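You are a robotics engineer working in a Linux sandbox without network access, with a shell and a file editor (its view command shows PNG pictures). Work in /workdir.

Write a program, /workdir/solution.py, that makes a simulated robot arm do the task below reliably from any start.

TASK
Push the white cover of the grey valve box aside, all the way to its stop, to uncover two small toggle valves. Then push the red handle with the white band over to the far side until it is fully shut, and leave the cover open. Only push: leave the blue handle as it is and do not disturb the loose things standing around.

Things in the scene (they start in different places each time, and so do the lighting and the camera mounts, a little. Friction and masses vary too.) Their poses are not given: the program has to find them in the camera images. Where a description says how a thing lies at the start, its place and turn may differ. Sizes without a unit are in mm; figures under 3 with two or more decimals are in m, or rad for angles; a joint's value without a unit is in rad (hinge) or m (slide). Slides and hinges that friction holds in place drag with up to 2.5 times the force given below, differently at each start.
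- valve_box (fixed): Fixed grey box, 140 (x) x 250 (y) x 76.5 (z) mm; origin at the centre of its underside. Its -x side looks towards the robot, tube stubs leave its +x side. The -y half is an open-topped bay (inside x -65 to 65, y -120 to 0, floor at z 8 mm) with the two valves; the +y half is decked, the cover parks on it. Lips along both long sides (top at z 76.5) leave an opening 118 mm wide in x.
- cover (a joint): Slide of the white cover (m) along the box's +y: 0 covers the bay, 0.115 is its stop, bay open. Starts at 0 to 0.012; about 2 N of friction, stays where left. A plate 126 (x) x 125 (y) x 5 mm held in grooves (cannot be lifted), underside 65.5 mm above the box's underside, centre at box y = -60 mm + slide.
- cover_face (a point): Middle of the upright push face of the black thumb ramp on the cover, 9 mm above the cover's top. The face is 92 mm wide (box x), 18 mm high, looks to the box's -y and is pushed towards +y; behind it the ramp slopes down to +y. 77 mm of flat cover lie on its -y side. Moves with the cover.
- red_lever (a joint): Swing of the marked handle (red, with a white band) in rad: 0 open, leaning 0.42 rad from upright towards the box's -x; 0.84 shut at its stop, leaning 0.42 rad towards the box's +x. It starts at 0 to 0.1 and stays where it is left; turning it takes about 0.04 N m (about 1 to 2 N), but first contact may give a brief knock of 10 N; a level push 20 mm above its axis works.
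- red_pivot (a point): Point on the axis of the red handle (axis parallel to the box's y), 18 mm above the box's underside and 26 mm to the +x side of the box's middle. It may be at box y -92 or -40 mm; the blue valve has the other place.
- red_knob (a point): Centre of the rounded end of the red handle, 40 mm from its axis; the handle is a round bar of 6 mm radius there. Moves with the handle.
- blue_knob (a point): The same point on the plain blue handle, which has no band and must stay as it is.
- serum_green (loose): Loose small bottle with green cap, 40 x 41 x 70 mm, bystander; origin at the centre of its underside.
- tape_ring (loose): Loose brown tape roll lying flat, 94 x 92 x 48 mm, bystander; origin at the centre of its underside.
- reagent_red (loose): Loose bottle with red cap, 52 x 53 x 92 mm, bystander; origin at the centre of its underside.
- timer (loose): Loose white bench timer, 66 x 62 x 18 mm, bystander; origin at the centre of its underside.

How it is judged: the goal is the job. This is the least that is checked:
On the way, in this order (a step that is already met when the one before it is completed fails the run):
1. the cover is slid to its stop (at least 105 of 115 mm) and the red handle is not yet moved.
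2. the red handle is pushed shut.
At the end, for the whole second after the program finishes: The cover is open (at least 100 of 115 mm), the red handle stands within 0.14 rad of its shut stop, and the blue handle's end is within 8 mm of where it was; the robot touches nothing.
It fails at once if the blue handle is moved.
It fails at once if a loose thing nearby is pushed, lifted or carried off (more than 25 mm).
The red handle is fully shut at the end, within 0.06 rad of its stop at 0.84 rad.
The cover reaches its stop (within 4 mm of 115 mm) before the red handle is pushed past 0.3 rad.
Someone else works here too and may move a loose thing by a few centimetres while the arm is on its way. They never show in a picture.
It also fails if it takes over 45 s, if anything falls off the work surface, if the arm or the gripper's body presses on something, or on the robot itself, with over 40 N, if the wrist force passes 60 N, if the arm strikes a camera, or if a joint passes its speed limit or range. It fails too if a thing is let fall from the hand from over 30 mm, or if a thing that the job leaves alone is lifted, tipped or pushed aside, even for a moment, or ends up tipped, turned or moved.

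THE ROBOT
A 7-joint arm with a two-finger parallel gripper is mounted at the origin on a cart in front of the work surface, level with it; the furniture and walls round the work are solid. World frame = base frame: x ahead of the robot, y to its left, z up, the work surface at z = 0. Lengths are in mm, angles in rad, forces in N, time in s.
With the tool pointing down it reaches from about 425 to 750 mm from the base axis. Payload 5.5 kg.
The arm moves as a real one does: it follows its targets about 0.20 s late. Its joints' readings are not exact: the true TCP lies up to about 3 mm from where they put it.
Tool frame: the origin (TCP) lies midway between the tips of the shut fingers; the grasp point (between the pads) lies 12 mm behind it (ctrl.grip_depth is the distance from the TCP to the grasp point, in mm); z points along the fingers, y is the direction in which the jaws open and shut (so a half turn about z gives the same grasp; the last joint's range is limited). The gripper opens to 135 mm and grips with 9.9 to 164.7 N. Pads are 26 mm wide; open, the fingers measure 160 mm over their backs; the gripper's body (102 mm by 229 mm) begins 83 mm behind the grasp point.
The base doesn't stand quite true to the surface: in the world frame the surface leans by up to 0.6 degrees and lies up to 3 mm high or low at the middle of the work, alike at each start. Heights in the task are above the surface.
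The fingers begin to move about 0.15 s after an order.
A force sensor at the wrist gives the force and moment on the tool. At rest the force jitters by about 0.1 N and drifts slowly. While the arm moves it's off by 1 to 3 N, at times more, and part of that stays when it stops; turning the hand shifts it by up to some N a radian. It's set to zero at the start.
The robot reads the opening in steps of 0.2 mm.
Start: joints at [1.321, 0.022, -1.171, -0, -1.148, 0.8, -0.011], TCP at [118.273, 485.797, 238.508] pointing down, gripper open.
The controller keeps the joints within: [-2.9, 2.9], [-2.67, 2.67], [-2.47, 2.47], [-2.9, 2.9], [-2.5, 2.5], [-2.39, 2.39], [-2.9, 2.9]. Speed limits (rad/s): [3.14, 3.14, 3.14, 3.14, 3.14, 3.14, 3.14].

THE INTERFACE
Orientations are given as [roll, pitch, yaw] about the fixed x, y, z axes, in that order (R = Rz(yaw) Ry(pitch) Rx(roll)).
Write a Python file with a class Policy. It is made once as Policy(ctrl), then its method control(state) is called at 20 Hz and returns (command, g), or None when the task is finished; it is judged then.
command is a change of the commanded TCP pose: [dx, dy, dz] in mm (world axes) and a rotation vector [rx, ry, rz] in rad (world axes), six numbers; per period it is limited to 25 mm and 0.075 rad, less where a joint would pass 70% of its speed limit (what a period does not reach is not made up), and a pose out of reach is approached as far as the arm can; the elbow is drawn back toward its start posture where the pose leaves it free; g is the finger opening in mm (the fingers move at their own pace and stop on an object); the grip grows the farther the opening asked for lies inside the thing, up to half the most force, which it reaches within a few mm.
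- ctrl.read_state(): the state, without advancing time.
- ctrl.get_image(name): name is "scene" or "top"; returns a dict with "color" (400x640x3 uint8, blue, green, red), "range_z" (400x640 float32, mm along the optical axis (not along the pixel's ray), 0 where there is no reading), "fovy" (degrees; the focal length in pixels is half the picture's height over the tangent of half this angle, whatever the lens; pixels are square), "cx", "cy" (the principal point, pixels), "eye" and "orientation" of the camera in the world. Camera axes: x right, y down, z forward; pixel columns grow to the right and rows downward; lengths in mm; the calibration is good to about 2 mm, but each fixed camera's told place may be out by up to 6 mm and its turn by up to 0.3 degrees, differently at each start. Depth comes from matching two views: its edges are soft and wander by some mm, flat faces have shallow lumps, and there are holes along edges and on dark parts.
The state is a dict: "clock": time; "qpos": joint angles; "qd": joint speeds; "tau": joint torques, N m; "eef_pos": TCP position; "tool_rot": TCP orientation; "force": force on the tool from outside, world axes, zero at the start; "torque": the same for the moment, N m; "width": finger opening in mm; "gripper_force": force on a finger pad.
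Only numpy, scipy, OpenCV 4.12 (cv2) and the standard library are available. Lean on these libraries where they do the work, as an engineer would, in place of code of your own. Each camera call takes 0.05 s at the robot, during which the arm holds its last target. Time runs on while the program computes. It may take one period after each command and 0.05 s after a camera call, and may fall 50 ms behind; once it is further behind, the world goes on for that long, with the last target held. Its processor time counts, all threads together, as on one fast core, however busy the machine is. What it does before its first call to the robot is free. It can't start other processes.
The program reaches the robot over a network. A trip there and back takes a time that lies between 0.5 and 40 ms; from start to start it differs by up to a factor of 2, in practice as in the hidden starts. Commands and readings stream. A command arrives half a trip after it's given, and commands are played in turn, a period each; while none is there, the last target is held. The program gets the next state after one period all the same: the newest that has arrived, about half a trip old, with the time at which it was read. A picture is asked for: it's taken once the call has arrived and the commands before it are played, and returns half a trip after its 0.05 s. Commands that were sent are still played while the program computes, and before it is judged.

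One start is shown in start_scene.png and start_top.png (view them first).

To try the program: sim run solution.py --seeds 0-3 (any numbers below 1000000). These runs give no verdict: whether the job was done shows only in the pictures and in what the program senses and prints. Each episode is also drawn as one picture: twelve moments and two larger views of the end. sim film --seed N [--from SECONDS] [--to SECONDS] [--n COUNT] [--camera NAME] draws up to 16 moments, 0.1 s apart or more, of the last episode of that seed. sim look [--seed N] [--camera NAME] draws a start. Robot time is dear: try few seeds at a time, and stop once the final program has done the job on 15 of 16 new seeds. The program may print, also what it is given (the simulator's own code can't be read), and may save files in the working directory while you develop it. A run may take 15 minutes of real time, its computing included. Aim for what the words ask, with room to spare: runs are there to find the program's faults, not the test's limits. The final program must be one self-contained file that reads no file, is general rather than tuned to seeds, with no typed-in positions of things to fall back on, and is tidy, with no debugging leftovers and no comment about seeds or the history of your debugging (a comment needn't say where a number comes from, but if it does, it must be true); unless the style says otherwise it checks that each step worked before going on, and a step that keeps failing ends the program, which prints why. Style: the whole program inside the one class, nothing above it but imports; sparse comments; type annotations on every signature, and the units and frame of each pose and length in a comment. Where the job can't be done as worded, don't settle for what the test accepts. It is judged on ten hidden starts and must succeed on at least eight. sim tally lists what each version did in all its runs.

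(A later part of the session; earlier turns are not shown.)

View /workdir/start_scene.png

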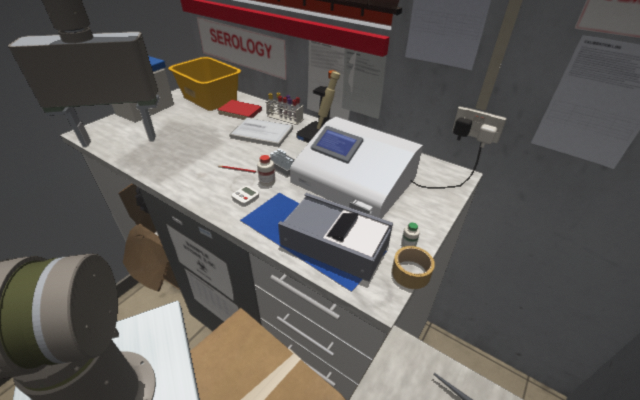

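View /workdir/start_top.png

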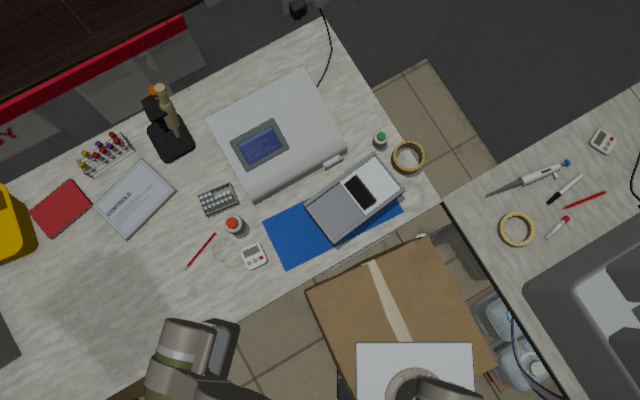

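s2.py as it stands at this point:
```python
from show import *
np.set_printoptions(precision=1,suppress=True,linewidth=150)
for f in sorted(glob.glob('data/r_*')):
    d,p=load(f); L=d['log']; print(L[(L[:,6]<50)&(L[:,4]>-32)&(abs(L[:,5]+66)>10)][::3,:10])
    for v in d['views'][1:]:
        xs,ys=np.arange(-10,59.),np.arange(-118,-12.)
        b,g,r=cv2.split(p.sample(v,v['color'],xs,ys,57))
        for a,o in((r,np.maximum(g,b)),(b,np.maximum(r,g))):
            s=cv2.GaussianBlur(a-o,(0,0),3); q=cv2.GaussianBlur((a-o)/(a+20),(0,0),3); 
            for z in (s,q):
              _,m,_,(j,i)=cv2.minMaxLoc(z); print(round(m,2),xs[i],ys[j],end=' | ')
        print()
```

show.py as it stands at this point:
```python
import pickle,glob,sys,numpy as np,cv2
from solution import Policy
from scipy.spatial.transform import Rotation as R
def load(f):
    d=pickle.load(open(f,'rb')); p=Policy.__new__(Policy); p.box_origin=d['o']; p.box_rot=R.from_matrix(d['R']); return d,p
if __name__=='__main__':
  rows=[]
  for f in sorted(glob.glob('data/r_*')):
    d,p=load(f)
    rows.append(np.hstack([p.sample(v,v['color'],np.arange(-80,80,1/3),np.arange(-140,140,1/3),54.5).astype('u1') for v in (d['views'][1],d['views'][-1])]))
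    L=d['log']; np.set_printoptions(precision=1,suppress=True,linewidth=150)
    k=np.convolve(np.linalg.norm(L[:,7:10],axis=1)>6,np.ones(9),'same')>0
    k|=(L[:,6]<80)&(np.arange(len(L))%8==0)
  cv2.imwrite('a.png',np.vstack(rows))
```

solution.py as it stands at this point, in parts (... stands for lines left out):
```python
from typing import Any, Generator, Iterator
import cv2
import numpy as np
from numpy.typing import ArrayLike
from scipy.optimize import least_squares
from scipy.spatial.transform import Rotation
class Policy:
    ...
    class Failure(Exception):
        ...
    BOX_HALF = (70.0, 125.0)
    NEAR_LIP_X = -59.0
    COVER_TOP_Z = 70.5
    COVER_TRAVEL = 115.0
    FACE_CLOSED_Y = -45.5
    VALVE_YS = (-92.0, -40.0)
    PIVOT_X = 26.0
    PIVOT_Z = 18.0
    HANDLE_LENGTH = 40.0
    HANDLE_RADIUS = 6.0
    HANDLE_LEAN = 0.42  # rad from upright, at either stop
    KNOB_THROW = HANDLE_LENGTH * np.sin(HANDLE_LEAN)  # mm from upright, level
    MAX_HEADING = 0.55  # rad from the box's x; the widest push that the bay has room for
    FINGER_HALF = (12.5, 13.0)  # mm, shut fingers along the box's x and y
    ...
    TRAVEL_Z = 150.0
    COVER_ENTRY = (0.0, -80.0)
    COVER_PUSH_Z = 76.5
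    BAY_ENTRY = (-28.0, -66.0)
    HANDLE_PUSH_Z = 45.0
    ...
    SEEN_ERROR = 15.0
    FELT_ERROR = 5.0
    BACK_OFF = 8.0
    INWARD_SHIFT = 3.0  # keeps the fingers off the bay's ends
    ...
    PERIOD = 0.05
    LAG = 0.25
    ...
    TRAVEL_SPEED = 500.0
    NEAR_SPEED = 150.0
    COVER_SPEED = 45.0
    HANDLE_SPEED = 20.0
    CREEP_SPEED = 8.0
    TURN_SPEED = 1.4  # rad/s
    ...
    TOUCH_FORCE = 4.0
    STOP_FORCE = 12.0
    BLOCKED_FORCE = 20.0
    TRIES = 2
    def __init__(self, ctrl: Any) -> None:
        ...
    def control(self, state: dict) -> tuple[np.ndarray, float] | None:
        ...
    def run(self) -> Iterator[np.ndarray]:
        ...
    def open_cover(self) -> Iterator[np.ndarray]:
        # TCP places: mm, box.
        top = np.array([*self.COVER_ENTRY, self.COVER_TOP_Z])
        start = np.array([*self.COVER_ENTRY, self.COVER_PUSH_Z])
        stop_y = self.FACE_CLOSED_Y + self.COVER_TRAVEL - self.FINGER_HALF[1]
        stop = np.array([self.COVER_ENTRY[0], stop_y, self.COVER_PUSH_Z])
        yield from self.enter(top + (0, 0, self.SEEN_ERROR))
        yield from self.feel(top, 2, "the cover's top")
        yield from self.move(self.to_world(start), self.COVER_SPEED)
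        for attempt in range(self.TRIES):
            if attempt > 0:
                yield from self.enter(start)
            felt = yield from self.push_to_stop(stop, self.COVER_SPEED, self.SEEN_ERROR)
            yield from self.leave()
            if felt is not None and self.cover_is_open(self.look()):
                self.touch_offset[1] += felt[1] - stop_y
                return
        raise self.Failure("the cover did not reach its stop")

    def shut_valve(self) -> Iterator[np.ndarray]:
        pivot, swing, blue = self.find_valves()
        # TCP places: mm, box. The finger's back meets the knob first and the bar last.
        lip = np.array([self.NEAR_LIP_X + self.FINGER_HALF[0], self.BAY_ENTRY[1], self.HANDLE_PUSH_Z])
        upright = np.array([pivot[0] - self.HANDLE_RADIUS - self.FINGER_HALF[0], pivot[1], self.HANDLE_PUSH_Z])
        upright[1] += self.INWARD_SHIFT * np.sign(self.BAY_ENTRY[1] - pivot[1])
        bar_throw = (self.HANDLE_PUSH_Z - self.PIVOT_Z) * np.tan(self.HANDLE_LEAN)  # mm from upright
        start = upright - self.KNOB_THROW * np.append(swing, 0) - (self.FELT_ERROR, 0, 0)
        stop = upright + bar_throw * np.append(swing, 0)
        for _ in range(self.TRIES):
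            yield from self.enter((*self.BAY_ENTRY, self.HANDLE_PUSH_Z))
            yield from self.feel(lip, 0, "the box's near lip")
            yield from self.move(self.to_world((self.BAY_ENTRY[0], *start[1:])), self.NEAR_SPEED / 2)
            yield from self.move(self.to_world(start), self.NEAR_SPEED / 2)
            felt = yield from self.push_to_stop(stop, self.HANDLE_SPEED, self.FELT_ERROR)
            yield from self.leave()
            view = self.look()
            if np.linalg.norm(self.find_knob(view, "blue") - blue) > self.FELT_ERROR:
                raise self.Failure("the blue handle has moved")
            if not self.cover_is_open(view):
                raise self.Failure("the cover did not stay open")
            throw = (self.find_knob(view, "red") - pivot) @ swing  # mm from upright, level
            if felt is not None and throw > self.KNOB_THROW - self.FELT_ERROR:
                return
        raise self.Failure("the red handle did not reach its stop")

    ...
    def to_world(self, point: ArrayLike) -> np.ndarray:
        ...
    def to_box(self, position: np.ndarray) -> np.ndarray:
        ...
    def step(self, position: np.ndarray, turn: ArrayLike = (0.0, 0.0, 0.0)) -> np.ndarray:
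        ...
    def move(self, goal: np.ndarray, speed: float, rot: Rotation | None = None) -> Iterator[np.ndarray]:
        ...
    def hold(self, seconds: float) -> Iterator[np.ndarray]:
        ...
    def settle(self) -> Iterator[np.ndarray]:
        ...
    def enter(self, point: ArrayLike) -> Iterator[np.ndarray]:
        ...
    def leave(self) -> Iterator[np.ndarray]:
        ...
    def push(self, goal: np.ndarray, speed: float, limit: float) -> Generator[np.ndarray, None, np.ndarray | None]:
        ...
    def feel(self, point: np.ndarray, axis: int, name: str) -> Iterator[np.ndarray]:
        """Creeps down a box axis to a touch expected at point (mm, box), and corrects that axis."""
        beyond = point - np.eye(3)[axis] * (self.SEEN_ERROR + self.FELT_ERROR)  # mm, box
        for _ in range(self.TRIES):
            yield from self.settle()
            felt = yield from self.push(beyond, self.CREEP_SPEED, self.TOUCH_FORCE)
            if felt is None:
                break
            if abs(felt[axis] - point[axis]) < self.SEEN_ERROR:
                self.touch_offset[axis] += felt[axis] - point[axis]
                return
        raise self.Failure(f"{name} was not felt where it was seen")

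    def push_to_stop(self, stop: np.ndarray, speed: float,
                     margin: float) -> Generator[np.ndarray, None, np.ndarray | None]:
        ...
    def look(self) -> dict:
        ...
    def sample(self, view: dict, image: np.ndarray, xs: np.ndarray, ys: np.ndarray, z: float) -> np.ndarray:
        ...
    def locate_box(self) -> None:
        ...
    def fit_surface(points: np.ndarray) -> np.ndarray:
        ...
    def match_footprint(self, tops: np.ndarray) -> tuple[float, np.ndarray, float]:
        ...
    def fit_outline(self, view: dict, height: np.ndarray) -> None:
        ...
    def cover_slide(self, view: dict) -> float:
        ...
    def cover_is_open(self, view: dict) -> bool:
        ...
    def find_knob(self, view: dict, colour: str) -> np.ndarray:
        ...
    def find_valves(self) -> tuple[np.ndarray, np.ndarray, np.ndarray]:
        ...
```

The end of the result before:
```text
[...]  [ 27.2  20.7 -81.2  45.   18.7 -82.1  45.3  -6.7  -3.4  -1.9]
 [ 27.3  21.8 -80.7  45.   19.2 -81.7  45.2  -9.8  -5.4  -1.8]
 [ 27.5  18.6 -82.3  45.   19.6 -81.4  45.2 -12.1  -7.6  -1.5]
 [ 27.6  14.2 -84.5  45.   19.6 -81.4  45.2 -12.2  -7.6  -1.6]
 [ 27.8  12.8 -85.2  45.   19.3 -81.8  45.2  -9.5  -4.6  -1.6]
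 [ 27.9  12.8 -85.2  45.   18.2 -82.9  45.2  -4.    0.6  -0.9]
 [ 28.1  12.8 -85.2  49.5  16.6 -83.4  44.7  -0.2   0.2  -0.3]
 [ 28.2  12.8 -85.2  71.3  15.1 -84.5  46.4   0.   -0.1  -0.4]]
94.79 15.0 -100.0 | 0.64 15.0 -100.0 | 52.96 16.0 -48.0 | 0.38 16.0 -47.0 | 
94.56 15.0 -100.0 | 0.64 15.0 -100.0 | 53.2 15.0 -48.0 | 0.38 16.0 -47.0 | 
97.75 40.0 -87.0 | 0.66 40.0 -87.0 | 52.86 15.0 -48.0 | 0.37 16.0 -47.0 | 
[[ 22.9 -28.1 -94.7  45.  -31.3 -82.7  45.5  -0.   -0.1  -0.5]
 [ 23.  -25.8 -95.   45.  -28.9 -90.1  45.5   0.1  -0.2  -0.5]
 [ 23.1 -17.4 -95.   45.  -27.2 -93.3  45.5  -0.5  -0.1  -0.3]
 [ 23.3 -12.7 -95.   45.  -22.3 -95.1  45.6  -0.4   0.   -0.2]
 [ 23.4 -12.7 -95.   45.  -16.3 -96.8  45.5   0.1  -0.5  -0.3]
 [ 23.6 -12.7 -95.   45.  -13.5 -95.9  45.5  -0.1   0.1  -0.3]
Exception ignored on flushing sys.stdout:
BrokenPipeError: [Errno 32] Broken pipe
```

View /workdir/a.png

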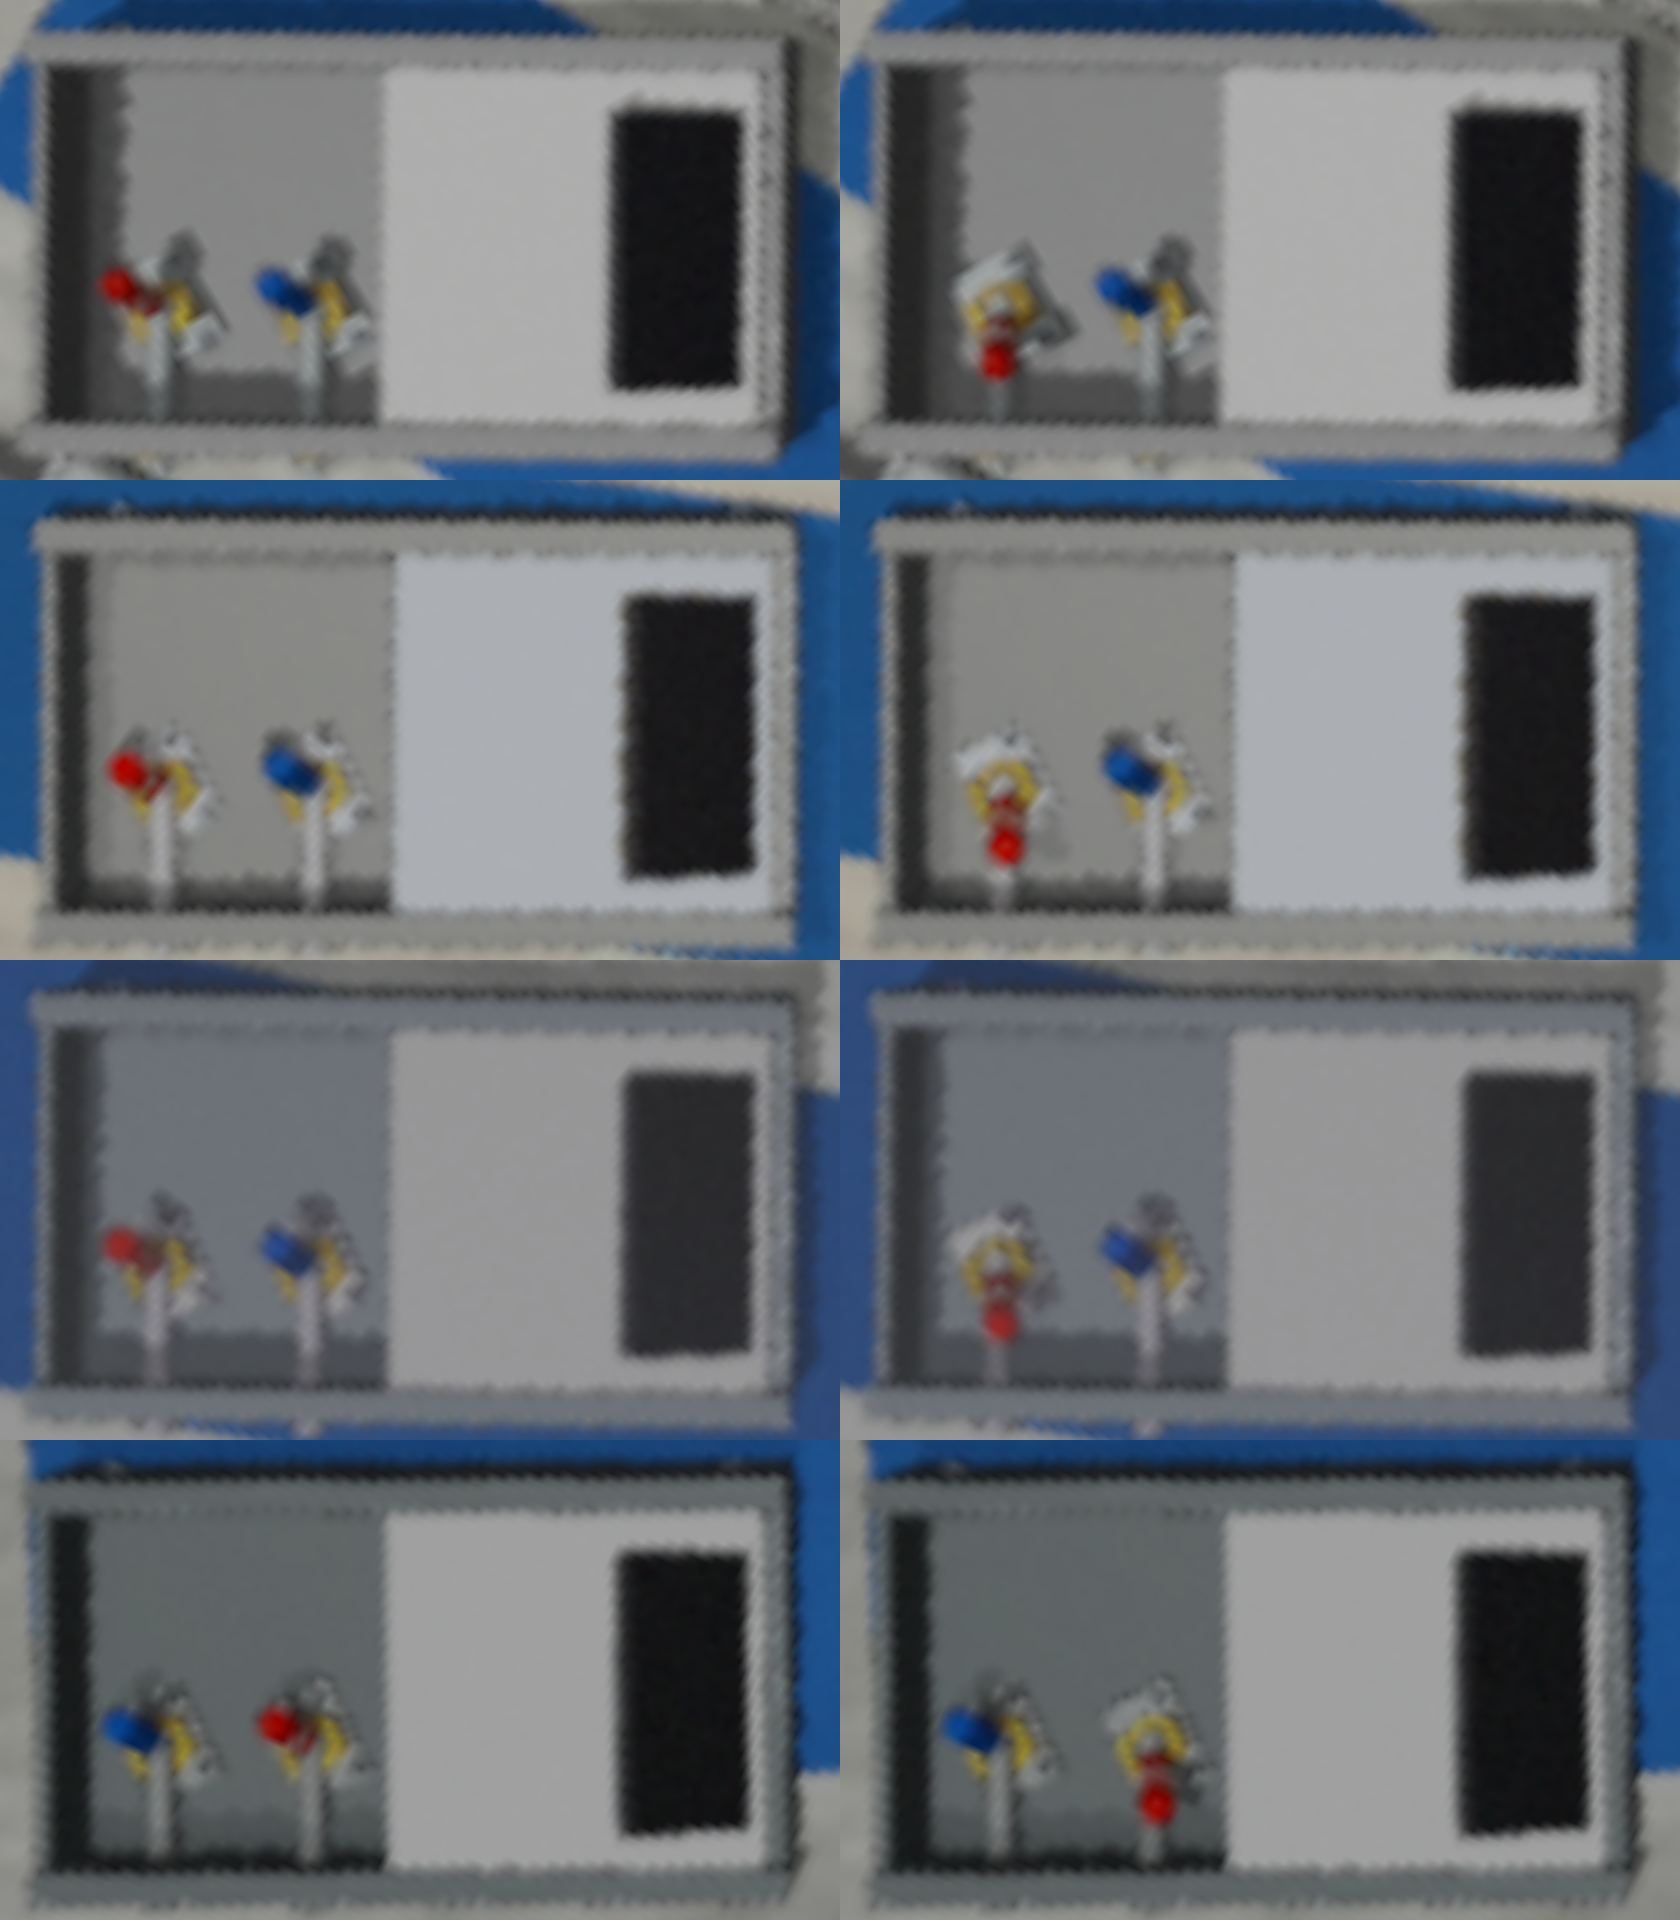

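```bash
cd /workdir; python3 - <<'E'
s=open('solution.py').read()
a='''        for _ in range(self.TRIES):
            yield from self.enter((*self.BAY_ENTRY, self.HANDLE_PUSH_Z))
            yield from self.feel(lip'''
assert a in s
s=s.replace(a,'''        for attempt in range(self.TRIES):
            yield from self.enter((*self.BAY_ENTRY, self.HANDLE_PUSH_Z))
            if attempt == 0:
                yield from self.feel(lip''')
open('solution.py','w').write(s)
E
python3 s2.py | grep '|'; rm data/r_*
for k in 1 2; do cat solution.py devtail.py > retry.py; cat >> retry.py <<E
    n=0
    def push_to_stop(s,*a):
        r=yield from super().push_to_stop(*a); s.n+=1
        return None if s.n==$k else r
E
sim run retry.py --seeds 1$k; done
python3 - <<'E'
from show import *
np.set_printoptions(precision=1,suppress=True,linewidth=150)
for f in sorted(glob.glob('data/r_*')):
    L=load(f)[0]['log']; print(f); print(L[(L[:,6]<47)&(L[:,4]>15.5)&(L[:,1]>L[:,4])][::2,[0,4,5,7,8,9]])
E
```

```text
94.79 15.0 -100.0 | 0.64 15.0 -100.0 | 52.96 16.0 -48.0 | 0.38 16.0 -47.0 | 
94.56 15.0 -100.0 | 0.64 15.0 -100.0 | 53.2 15.0 -48.0 | 0.38 16.0 -47.0 | 
97.75 40.0 -87.0 | 0.66 40.0 -87.0 | 52.86 15.0 -48.0 | 0.37 16.0 -47.0 | 
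121.31 17.0 -97.0 | 0.69 17.0 -97.0 | 54.08 15.0 -46.0 | 0.38 16.0 -44.0 | 
121.28 17.0 -97.0 | 0.69 17.0 -97.0 | 54.2 15.0 -46.0 | 0.38 16.0 -44.0 | 
115.67 41.0 -84.0 | 0.67 41.0 -84.0 | 53.93 15.0 -46.0 | 0.38 16.0 -44.0 | 
74.93 15.0 -99.0 | 0.49 15.0 -99.0 | 48.13 16.0 -47.0 | 0.34 16.0 -46.0 | 
75.11 15.0 -99.0 | 0.49 15.0 -98.0 | 47.98 16.0 -47.0 | 0.34 16.0 -46.0 | 
73.91 41.0 -86.0 | 0.49 40.0 -86.0 | 47.95 16.0 -47.0 | 0.34 16.0 -46.0 | 
105.39 15.0 -47.0 | 0.69 15.0 -46.0 | 58.48 15.0 -99.0 | 0.42 16.0 -97.0 | 
104.52 15.0 -47.0 | 0.69 15.0 -46.0 | 58.71 15.0 -99.0 | 0.42 16.0 -97.0 | 
105.18 41.0 -34.0 | 0.69 40.0 -34.0 | 58.29 15.0 -99.0 | 0.42 16.0 -97.0 | 
seed 11: ran (40.38 s, 0.3 s of it while the program computed)
  peaks (forces smoothed over 0.04 s; joint_speed as a share of its limit): {'wrist_N': 18.97, 'joint_speed': 0.34}
  printed:
    slide 2.5 t 6.4 push [  0.  -80.   50.5] 8.0 -> [  0.1 -80.3  77.9] fmax [ 3.2  1.  14.6]
    t 9.8 push [-0.  41.5 76.5] 45.0 -> None fmax [3.1 5.1 2.9]
    t 12.5 push [ 0.  79.5 76.5] 8.0 -> [-1.5 54.6 77.2] fmax [ 3.2 19.   2.3]
    t 20.5 push [-0.  41.5 76.5] 45.0 -> None fmax [0.8 0.6 1.1]
    t 23.1 push [ 0.  79.5 76.5] 8.0 -> [ 0.3 54.6 77. ] fmax [ 0.9 17.1  0.5]
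    slide 114.5 red [  16. -100.] blue [ 18.5 -46. ] heading 25.0
    t 31.2 push [-66.5 -66.   45. ] 8.0 -> [-37.1 -66.   45.6] fmax [7.3 3.9 4.9]
    t 34.2 push [ 13.7 -85.7  45. ] 20.0 -> None fmax [6.3 2.2 6.6]
    t 36.2 push [ 30.5 -79.   45. ] 8.0 -> [ 19.7 -82.2  44.8] fmax [13.1  6.   4.5]
    blue [ 18.5 -46. ] slide 114.5 red [ 43.  -86.5] Done: the cover is open and the red handle is shut.
    data/r_290960.pkl box [503.6 169.   -1.5] [-0.3  0.4 28.1] off [ 9.4 -1.9  7.4]
seed 11 drawn, picture: /workdir/pics/film_17_11.png
1 run
seed 12: ran (41.28 s, 0.3 s of it while the program computed)
  peaks (forces smoothed over 0.04 s; joint_speed as a share of its limit): {'wrist_N': 15.68, 'joint_speed': 0.32}
  printed:
    slide 6.5 t 7.2 push [  0.  -80.   50.5] 8.0 -> [  0.3 -79.8  70.6] fmax [ 3.   0.8 13.9]
    t 10.6 push [-0.  41.5 76.5] 45.0 -> None fmax [3.3 3.2 2.7]
    t 13.5 push [ 0.  79.5 76.5] 8.0 -> [ 0.5 55.7 77.2] fmax [ 1.5 14.8  5.4]
    slide 118.5 red [ 15.  -45.5] blue [ 14.5 -97.5] heading 20.0
    t 22.3 push [-66.5 -66.   45. ] 8.0 -> [-46.3 -66.2  45.6] fmax [7.  3.5 5.6]
    t 25.1 push [ 14.1 -40.4  45. ] 20.0 -> None fmax [5.7 2.6 6. ]
    t 27.2 push [ 31.3 -35.2  45. ] 8.0 -> [ 20.8 -37.7  44.8] fmax [13.   4.6  3.4]
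    blue [ 14.5 -97.5] slide 118.5 red [ 41.5 -32. ] t 35.3 push [ 14.1 -40.4  45. ] 20.0 -> None fmax [0.3 0.3 0.4]
    t 37.5 push [ 31.3 -35.2  45. ] 8.0 -> [ 21.  -37.8  44.9] fmax [11.5  8.1  3.4]
    blue [ 14.5 -97.5] slide 118.5 red [ 41.5 -32. ] Done: the cover is open and the red handle is shut.
    data/r_294657.pkl box [491.7 264.2   4.9] [-0.4  0.  33.4] off [ 0.2 -0.8  0.1]
seed 12 drawn, picture: /workdir/pics/film_18_12.png
1 run
data/r_290960.pkl
[[ 34.7  15.8 -84.6  -4.8   1.8   0.4]
 [ 34.8  16.4 -84.2  -4.7   1.3  -0.1]
 [ 34.9  17.1 -83.9  -5.    1.5  -0.7]
 [ 35.   17.8 -83.6  -4.9   1.4  -1.1]
 [ 35.1  18.5 -83.3  -4.9   1.6  -1.4]
 [ 35.2  18.8 -83.   -6.6   0.4  -1.4]
 [ 35.3  19.1 -82.7  -8.2  -1.1  -0.8]
 [ 35.4  19.3 -82.5  -9.7  -2.2  -0.6]
 [ 35.5  19.5 -82.3 -11.2  -3.7   0.1]
 [ 35.6  19.8 -82.1 -12.7  -4.9   0.3]]
data/r_294657.pkl
[[ 25.5  15.8 -40.2  -2.7   1.4  -0.1]
 [ 25.6  16.1 -39.9  -3.1   1.   -0.2]
 [ 25.7  16.9 -39.6  -3.2   1.4  -0.7]
 [ 25.8  17.7 -39.3  -3.5   1.5  -0.9]
 [ 25.9  18.4 -39.1  -3.7   1.8  -1.6]
 [ 26.   19.1 -38.9  -4.6   1.   -1.4]
 [ 26.1  19.4 -38.6  -5.8   0.3  -1.2]
 [ 26.2  19.7 -38.4  -7.   -0.7  -0.8]
 [ 26.3  20.  -38.3  -8.2  -1.3  -0.6]
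 [ 26.4  20.2 -38.1  -9.6  -2.   -0.3]
 [ 26.5  20.5 -37.9 -10.8  -3.    0. ]
 [ 26.6  20.8 -37.7 -11.9  -4.    0.7]
 [ 26.7  21.  -37.6 -12.8  -4.4   1.3]
 [ 35.7  16.  -39.9  -0.    0.    0.3]
 [ 35.8  16.8 -39.7   0.   -0.1   0.1]
 [ 35.9  17.6 -39.5  -0.1  -0.   -0.1]
 [ 36.   18.1 -39.2  -1.   -0.5   0.1]
 [ 36.1  18.6 -39.   -2.1  -1.2   0.2]
 [ 36.2  19.  -38.8  -3.4  -1.9   0.5]
 [ 36.3  19.5 -38.6  -4.7  -2.8   0.6]
 [ 36.4  19.8 -38.4  -6.1  -3.7   1. ]
 [ 36.5  20.1 -38.3  -7.3  -4.7   1.5]
 [ 36.6  20.4 -38.1  -8.4  -5.8   1.6]
 [ 36.7  20.7 -37.9  -9.5  -6.6   2.2]
 [ 36.8  21.  -37.8 -10.6  -7.3   2.6]
 [ 36.9  21.3 -37.6 -11.3  -8.    3.1]]
```

```bash
cd /workdir; sed -n 1,150p solution.py; sim run solution.py --seeds 100-107
```

```text
from typing import Any, Generator, Iterator

import cv2
import numpy as np
from numpy.typing import ArrayLike
from scipy.optimize import least_squares
from scipy.spatial.transform import Rotation


class Policy:
    """Slides the valve box's cover open, then pushes the red handle shut, with shut fingers.

    The top camera finds the box; light touches on the box take out the camera's error.
    Units: mm, rad, N, s. Frames: "world" is the robot's base; "box" has its origin at the
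    centre of the box's underside, +x away from the robot, +y along the cover's opening travel.
    Motion methods are generators that yield one world-frame command per period.
    """

    class Failure(Exception):
        """A step did not work and the program must end."""

    # Box geometry: mm, box frame.
    BOX_HALF = (70.0, 125.0)
    NEAR_LIP_X = -59.0
    COVER_TOP_Z = 70.5
    COVER_TRAVEL = 115.0
    FACE_CLOSED_Y = -45.5
    VALVE_YS = (-92.0, -40.0)
    PIVOT_X = 26.0
    PIVOT_Z = 18.0
    HANDLE_LENGTH = 40.0
    HANDLE_RADIUS = 6.0
    HANDLE_LEAN = 0.42  # rad from upright, at either stop
    KNOB_THROW = HANDLE_LENGTH * np.sin(HANDLE_LEAN)  # mm from upright, level
    MAX_HEADING = 0.55  # rad from the box's x; the widest push that the bay has room for

    FINGER_HALF = (12.5, 13.0)  # mm, shut fingers along the box's x and y

    # TCP places: mm, box frame.
    TRAVEL_Z = 150.0
    COVER_ENTRY = (0.0, -80.0)
    COVER_PUSH_Z = 76.5
    BAY_ENTRY = (-28.0, -66.0)
    HANDLE_PUSH_Z = 45.0

    # Allowances, mm.
    SEEN_ERROR = 15.0
    FELT_ERROR = 5.0
    BACK_OFF = 8.0
    INWARD_SHIFT = 3.0  # keeps the fingers off the bay's ends
    # Times, s.
    PERIOD = 0.05
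    LAG = 0.25
    # Speeds, mm/s.
    TRAVEL_SPEED = 500.0
    NEAR_SPEED = 150.0
    COVER_SPEED = 45.0
    HANDLE_SPEED = 20.0
    CREEP_SPEED = 8.0
    TURN_SPEED = 1.4  # rad/s
    # Forces, N.
    TOUCH_FORCE = 4.0
    STOP_FORCE = 12.0
    BLOCKED_FORCE = 20.0
    TRIES = 2

    def __init__(self, ctrl: Any) -> None:
        self.ctrl = ctrl
        self.state = ctrl.read_state()
        self.lookout = np.array(self.state["eef_pos"])  # mm, world; leaves the box in view
        self.target = self.lookout  # mm, world; commanded TCP
        self.target_rot = Rotation.from_euler("xyz", self.state["tool_rot"])  # tool to world
        self.box_origin = np.zeros(3)  # mm, world, as the top camera sees it
        self.box_rot = Rotation.identity()  # box to world
        self.touch_offset = np.zeros(3)  # mm, box; felt place minus seen place
        self.force_zero = np.zeros(3)  # N, world
        self.commands = self.run()

    def control(self, state: dict) -> tuple[np.ndarray, float] | None:
        self.state = state
        command = next(self.commands, None)
        return None if command is None else (command, 0.0)

    # ---- Task ----

    def run(self) -> Iterator[np.ndarray]:
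        try:
            self.locate_box()
            yield from self.open_cover()
            yield from self.shut_valve()
            print("Done: the cover is open and the red handle is shut.")
        except self.Failure as reason:
            print(f"Stopped: {reason}.")
            if not np.allclose(self.target, self.lookout):
                yield from self.leave()

    def open_cover(self) -> Iterator[np.ndarray]:
        # TCP places: mm, box.
        top = np.array([*self.COVER_ENTRY, self.COVER_TOP_Z])
        start = np.array([*self.COVER_ENTRY, self.COVER_PUSH_Z])
        stop_y = self.FACE_CLOSED_Y + self.COVER_TRAVEL - self.FINGER_HALF[1]
        stop = np.array([self.COVER_ENTRY[0], stop_y, self.COVER_PUSH_Z])
        yield from self.enter(top + (0, 0, self.SEEN_ERROR))
        yield from self.feel(top, 2, "the cover's top")
        yield from self.move(self.to_world(start), self.COVER_SPEED)
        for attempt in range(self.TRIES):
            if attempt > 0:
                yield from self.enter(start)
            felt = yield from self.push_to_stop(stop, self.COVER_SPEED, self.SEEN_ERROR)
            yield from self.leave()
            if felt is not None and self.cover_is_open(self.look()):
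                self.touch_offset[1] += felt[1] - stop_y
                return
        raise self.Failure("the cover did not reach its stop")

    def shut_valve(self) -> Iterator[np.ndarray]:
        pivot, swing, blue = self.find_valves()
        # TCP places: mm, box. The finger's back meets the knob first and the bar last.
        lip = np.array([self.NEAR_LIP_X + self.FINGER_HALF[0], self.BAY_ENTRY[1], self.HANDLE_PUSH_Z])
        upright = np.array([pivot[0] - self.HANDLE_RADIUS - self.FINGER_HALF[0], pivot[1], self.HANDLE_PUSH_Z])
        upright[1] += self.INWARD_SHIFT * np.sign(self.BAY_ENTRY[1] - pivot[1])
        bar_throw = (self.HANDLE_PUSH_Z - self.PIVOT_Z) * np.tan(self.HANDLE_LEAN)  # mm from upright
        start = upright - self.KNOB_THROW * np.append(swing, 0) - (self.FELT_ERROR, 0, 0)
        stop = upright + bar_throw * np.append(swing, 0)
        for attempt in range(self.TRIES):
            yield from self.enter((*self.BAY_ENTRY, self.HANDLE_PUSH_Z))
            if attempt == 0:
                yield from self.feel(lip, 0, "the box's near lip")
            yield from self.move(self.to_world((self.BAY_ENTRY[0], *start[1:])), self.NEAR_SPEED / 2)
            yield from self.move(self.to_world(start), self.NEAR_SPEED / 2)
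            felt = yield from self.push_to_stop(stop, self.HANDLE_SPEED, self.FELT_ERROR)
            yield from self.leave()
            view = self.look()
            if np.linalg.norm(self.find_knob(view, "blue") - blue) > self.FELT_ERROR:
                raise self.Failure("the blue handle has moved")
            if not self.cover_is_open(view):
                raise self.Failure("the cover did not stay open")
            throw = (self.find_knob(view, "red") - pivot) @ swing  # mm from upright, level
            if felt is not None and throw > self.KNOB_THROW - self.FELT_ERROR:
                return
        raise self.Failure("the red handle did not reach its stop")

    # ---- Motion ----

    def to_world(self, point: ArrayLike) -> np.ndarray:
        """The TCP position (mm, world) for a point (mm, box)."""
        return self.box_origin + self.box_rot.apply(self.touch_offset + point)

    def to_box(self, position: np.ndarray) -> np.ndarray:
        """The point (mm, box) for a TCP position (mm, world)."""
seed 100: ran (30.98 s, 0.31 s of it while the program computed)
  peaks (forces smoothed over 0.04 s; joint_speed as a share of its limit): {'wrist_N': 16.77, 'joint_speed': 0.32}
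  printed:
    Done: the cover is open and the red handle is shut.
seed 101: ran (30.21 s, 0.28 s of it while the program computed)
  peaks (forces smoothed over 0.04 s; joint_speed as a share of its limit): {'wrist_N': 14.46, 'joint_speed': 0.31}
  printed:
    Done: the cover is open and the red handle is shut.
seed 102: ran (31.89 s, 0.31 s of it while the program computed)
  peaks (forces smoothed over 0.04 s; joint_speed as a share of its limit): {'wrist_N': 19.41, 'joint_speed': 0.34}
  printed:
    Done: the cover is open and the red handle is shut.
seed 103: ran (30.75 s, 0.28 s of it while the program computed)
  peaks (forces smoothed over 0.04 s; joint_speed as a share of its limit): {'wrist_N': 19.32, 'joint_speed': 0.32}
  printed:
    Done: the cover is open and the red handle is shut.
seed 104: ran (29.63 s, 0.32 s of it while the program computed)
  peaks (forces smoothed over 0.04 s; joint_speed as a share of its limit): {'wrist_N': 19.49, 'joint_speed': 0.33}
  printed:
    Done: the cover is open and the red handle is shut.
seed 105: ran (31.17 s, 0.33 s of it while the program computed)
  peaks (forces smoothed over 0.04 s; joint_speed as a share of its limit): {'wrist_N': 19.29, 'joint_speed': 0.32}
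  printed:
    Done: the cover is open and the red handle is shut.
seed 106: ran (30.24 s, 0.29 s of it while the program computed)
  peaks (forces smoothed over 0.04 s; joint_speed as a share of its limit): {'wrist_N': 18.58, 'joint_speed': 0.33}
  printed:
    Done: the cover is open and the red handle is shut.
seed 107: ran (29.86 s, 0.31 s of it while the program computed)
  peaks (forces smoothed over 0.04 s; joint_speed as a share of its limit): {'wrist_N': 18.39, 'joint_speed': 0.31}
  printed:
    Done: the cover is open and the red handle is shut.
seed 100 drawn, picture: /workdir/pics/film_26_100.png
seed 101 drawn, picture: /workdir/pics/film_26_101.png
seed 102 drawn, picture: /workdir/pics/film_26_102.png
seed 103 drawn, picture: /workdir/pics/film_26_103.png
seed 104 drawn, picture: /workdir/pics/film_26_104.png
seed 105 drawn, picture: /workdir/pics/film_26_105.png
seed 106 drawn, picture: /workdir/pics/film_26_106.png
seed 107 drawn, picture: /workdir/pics/film_26_107.png
8 run
```

```bash
cd /workdir; sim run solution.py --seeds 108-115 | grep -v drawn; python3 - <<'E'
import cv2,glob,numpy as np
T=[]
for s in range(100,116):
    a=cv2.imread(glob.glob('pics/film_*_%d.png'%s)[0])
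    first=cv2.resize(a[65:185,70:240],(340,240),interpolation=cv2.INTER_CUBIC)
    t=np.hstack([first,a[805:1045,740:1080],a[790:1030,170:450]]); cv2.putText(t,str(s),(5,230),0,.8,(0,255,255),2); T.append(t)
for n,k in (('a',0),('b',8)): cv2.imwrite(n+'.png',np.hstack([np.vstack(T[k:k+4]),np.vstack(T[k+4:k+8])]))
E
sim tally
```

View /workdir/a.png

View /workdir/b.png

```text
seed 108: ran (30.39 s, 0.33 s of it while the program computed)
  peaks (forces smoothed over 0.04 s; joint_speed as a share of its limit): {'wrist_N': 20.97, 'joint_speed': 0.32}
  printed:
    Done: the cover is open and the red handle is shut.
seed 109: ran (31.74 s, 0.34 s of it while the program computed)
  peaks (forces smoothed over 0.04 s; joint_speed as a share of its limit): {'wrist_N': 15.73, 'joint_speed': 0.32}
  printed:
    Done: the cover is open and the red handle is shut.
seed 110: ran (28.97 s, 0.33 s of it while the program computed)
  peaks (forces smoothed over 0.04 s; joint_speed as a share of its limit): {'wrist_N': 17.8, 'joint_speed': 0.32}
  printed:
    Done: the cover is open and the red handle is shut.
seed 111: ran (29.91 s, 0.33 s of it while the program computed)
  peaks (forces smoothed over 0.04 s; joint_speed as a share of its limit): {'wrist_N': 19.18, 'joint_speed': 0.33}
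  printed:
    Done: the cover is open and the red handle is shut.
seed 112: ran (30.35 s, 0.27 s of it while the program computed)
  peaks (forces smoothed over 0.04 s; joint_speed as a share of its limit): {'wrist_N': 17.5, 'joint_speed': 0.32}
  printed:
    Done: the cover is open and the red handle is shut.
seed 113: ran (31.74 s, 0.28 s of it while the program computed)
  peaks (forces smoothed over 0.04 s; joint_speed as a share of its limit): {'wrist_N': 15.35, 'joint_speed': 0.32}
  printed:
    Done: the cover is open and the red handle is shut.
seed 114: ran (29.12 s, 0.31 s of it while the program computed)
  peaks (forces smoothed over 0.04 s; joint_speed as a share of its limit): {'wrist_N': 18.5, 'joint_speed': 0.33}
  printed:
    Done: the cover is open and the red handle is shut.
seed 115: ran (29.79 s, 0.27 s of it while the program computed)
  peaks (forces smoothed over 0.04 s; joint_speed as a share of its limit): {'wrist_N': 15.72, 'joint_speed': 0.31}
  printed:
    Done: the cover is open and the red handle is shut.
8 run
version 1, grab.py: 6 runs, on seeds 0-5; peak wrist force 0 N, highest fall 0 mm, largest shift of a thing to be left alone 0 mm
version 2, dev.py: 2 runs, on seeds 0-1; peak wrist force 20 N, highest fall 0 mm, largest shift of a thing to be left alone 0 mm
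version 3, dev.py: 4 runs, on seeds 2-5; peak wrist force 19 N, highest fall 0 mm, largest shift of a thing to be left alone 0 mm
version 4, dev.py: 4 runs, on seeds 6-9; peak wrist force 19 N, highest fall 0 mm, largest shift of a thing to be left alone 0 mm
version 5, retry.py: 1 runs, on seeds 11; peak wrist force 19 N, highest fall 0 mm, largest shift of a thing to be left alone 0 mm
version 6, retry.py: 1 runs, on seeds 12; peak wrist force 16 N, highest fall 0 mm, largest shift of a thing to be left alone 0 mm
version 7, solution.py as it stands: 16 runs, on seeds 100-115; peak wrist force 21 N, highest fall 0 mm, largest shift of a thing to be left alone 0 mm
```

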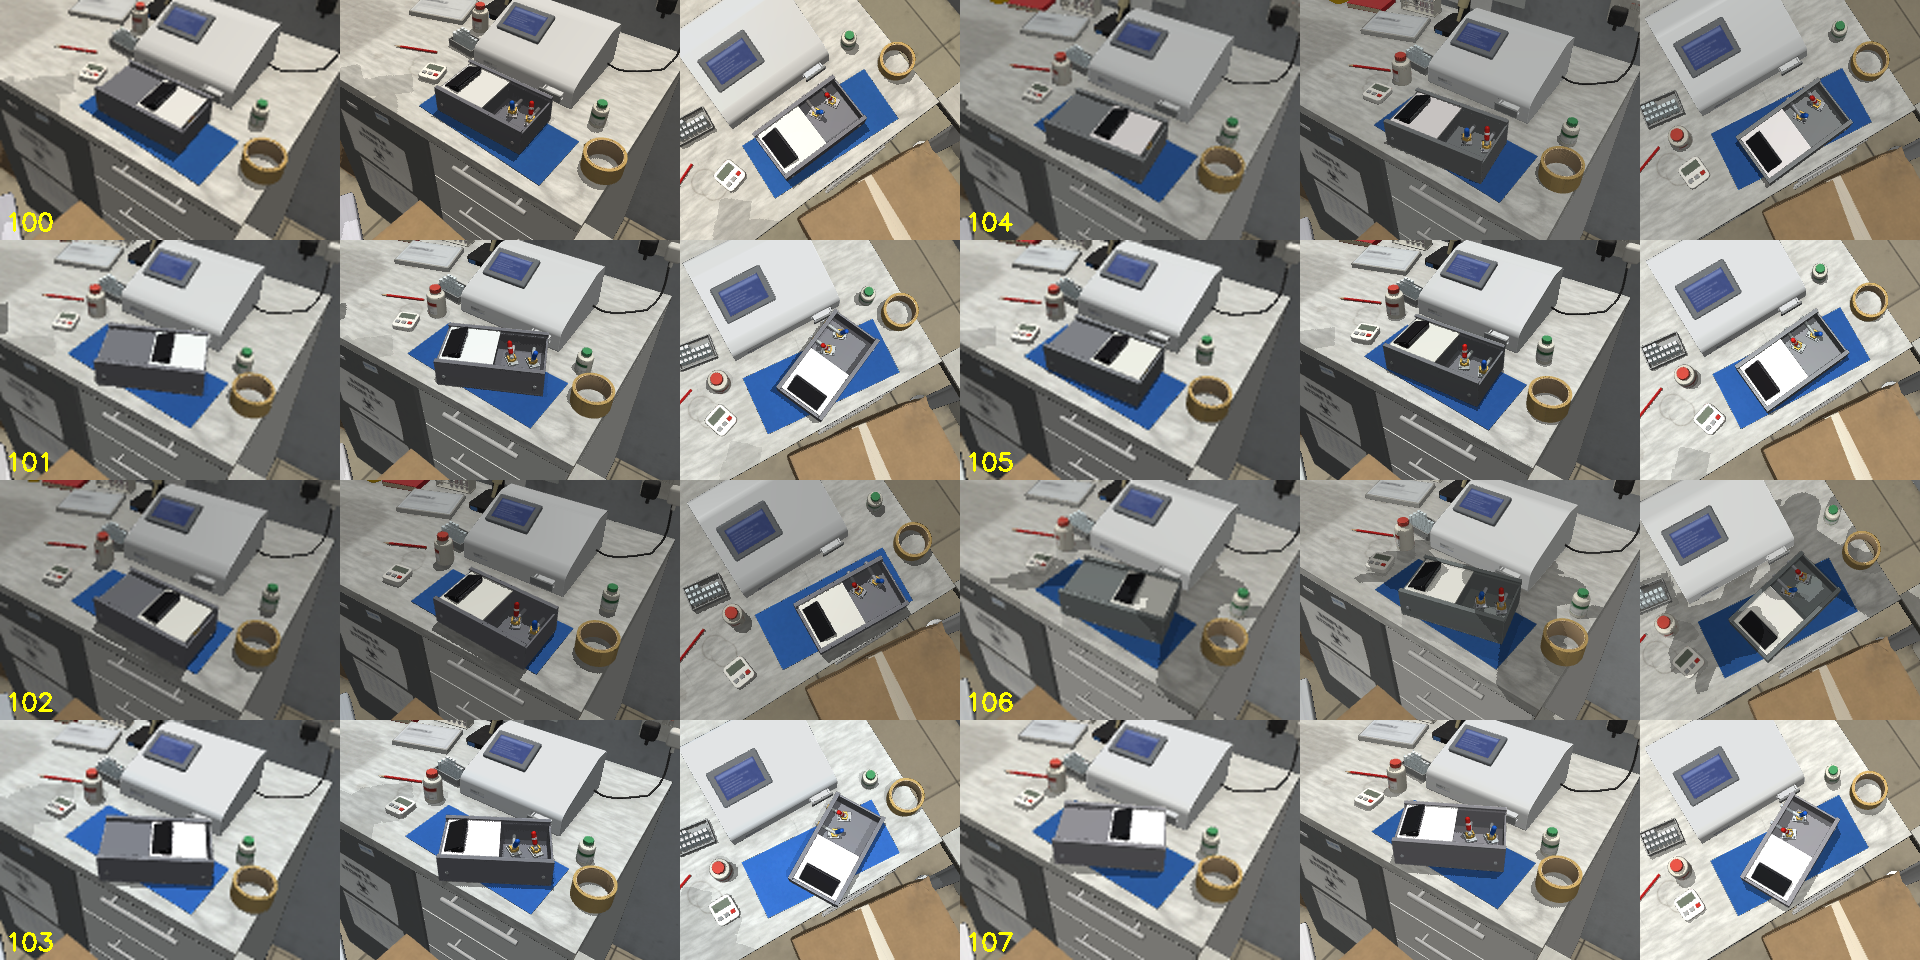

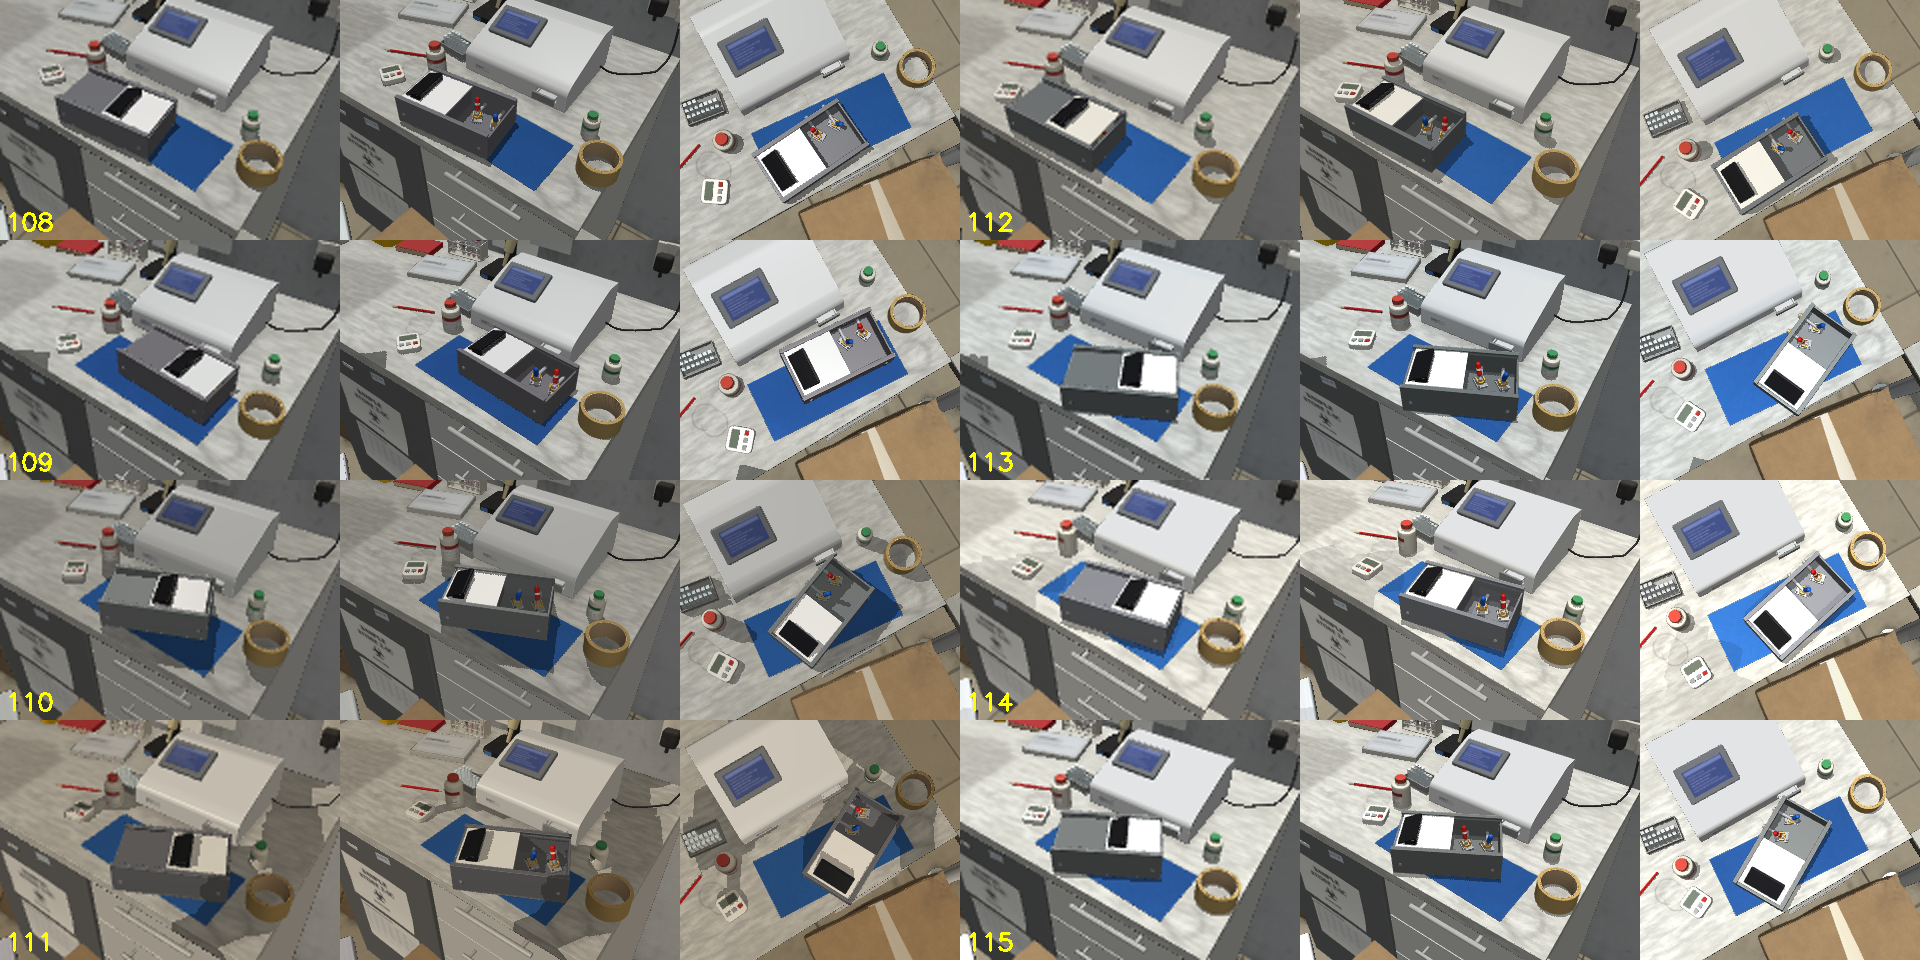

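```bash
cd /workdir; cp solution.py /tmp/tested.py; sed -i "s/; the widest push that the bay has room for/; limits the push's sideways travel/" solution.py
python3 -c "
import ast; print('same code:',ast.dump(ast.parse(open('solution.py').read()))==ast.dump(ast.parse(open('/tmp/tested.py').read())))"
rm -rf data __pycache__ a.png b.png grab.py v.py fit.py off.py dev.py devtail.py edit.py edit2.py retry.py show.py s2.py; ls
```

```text
same code: True
pics
solution.py
start_scene.png
start_top.png
```

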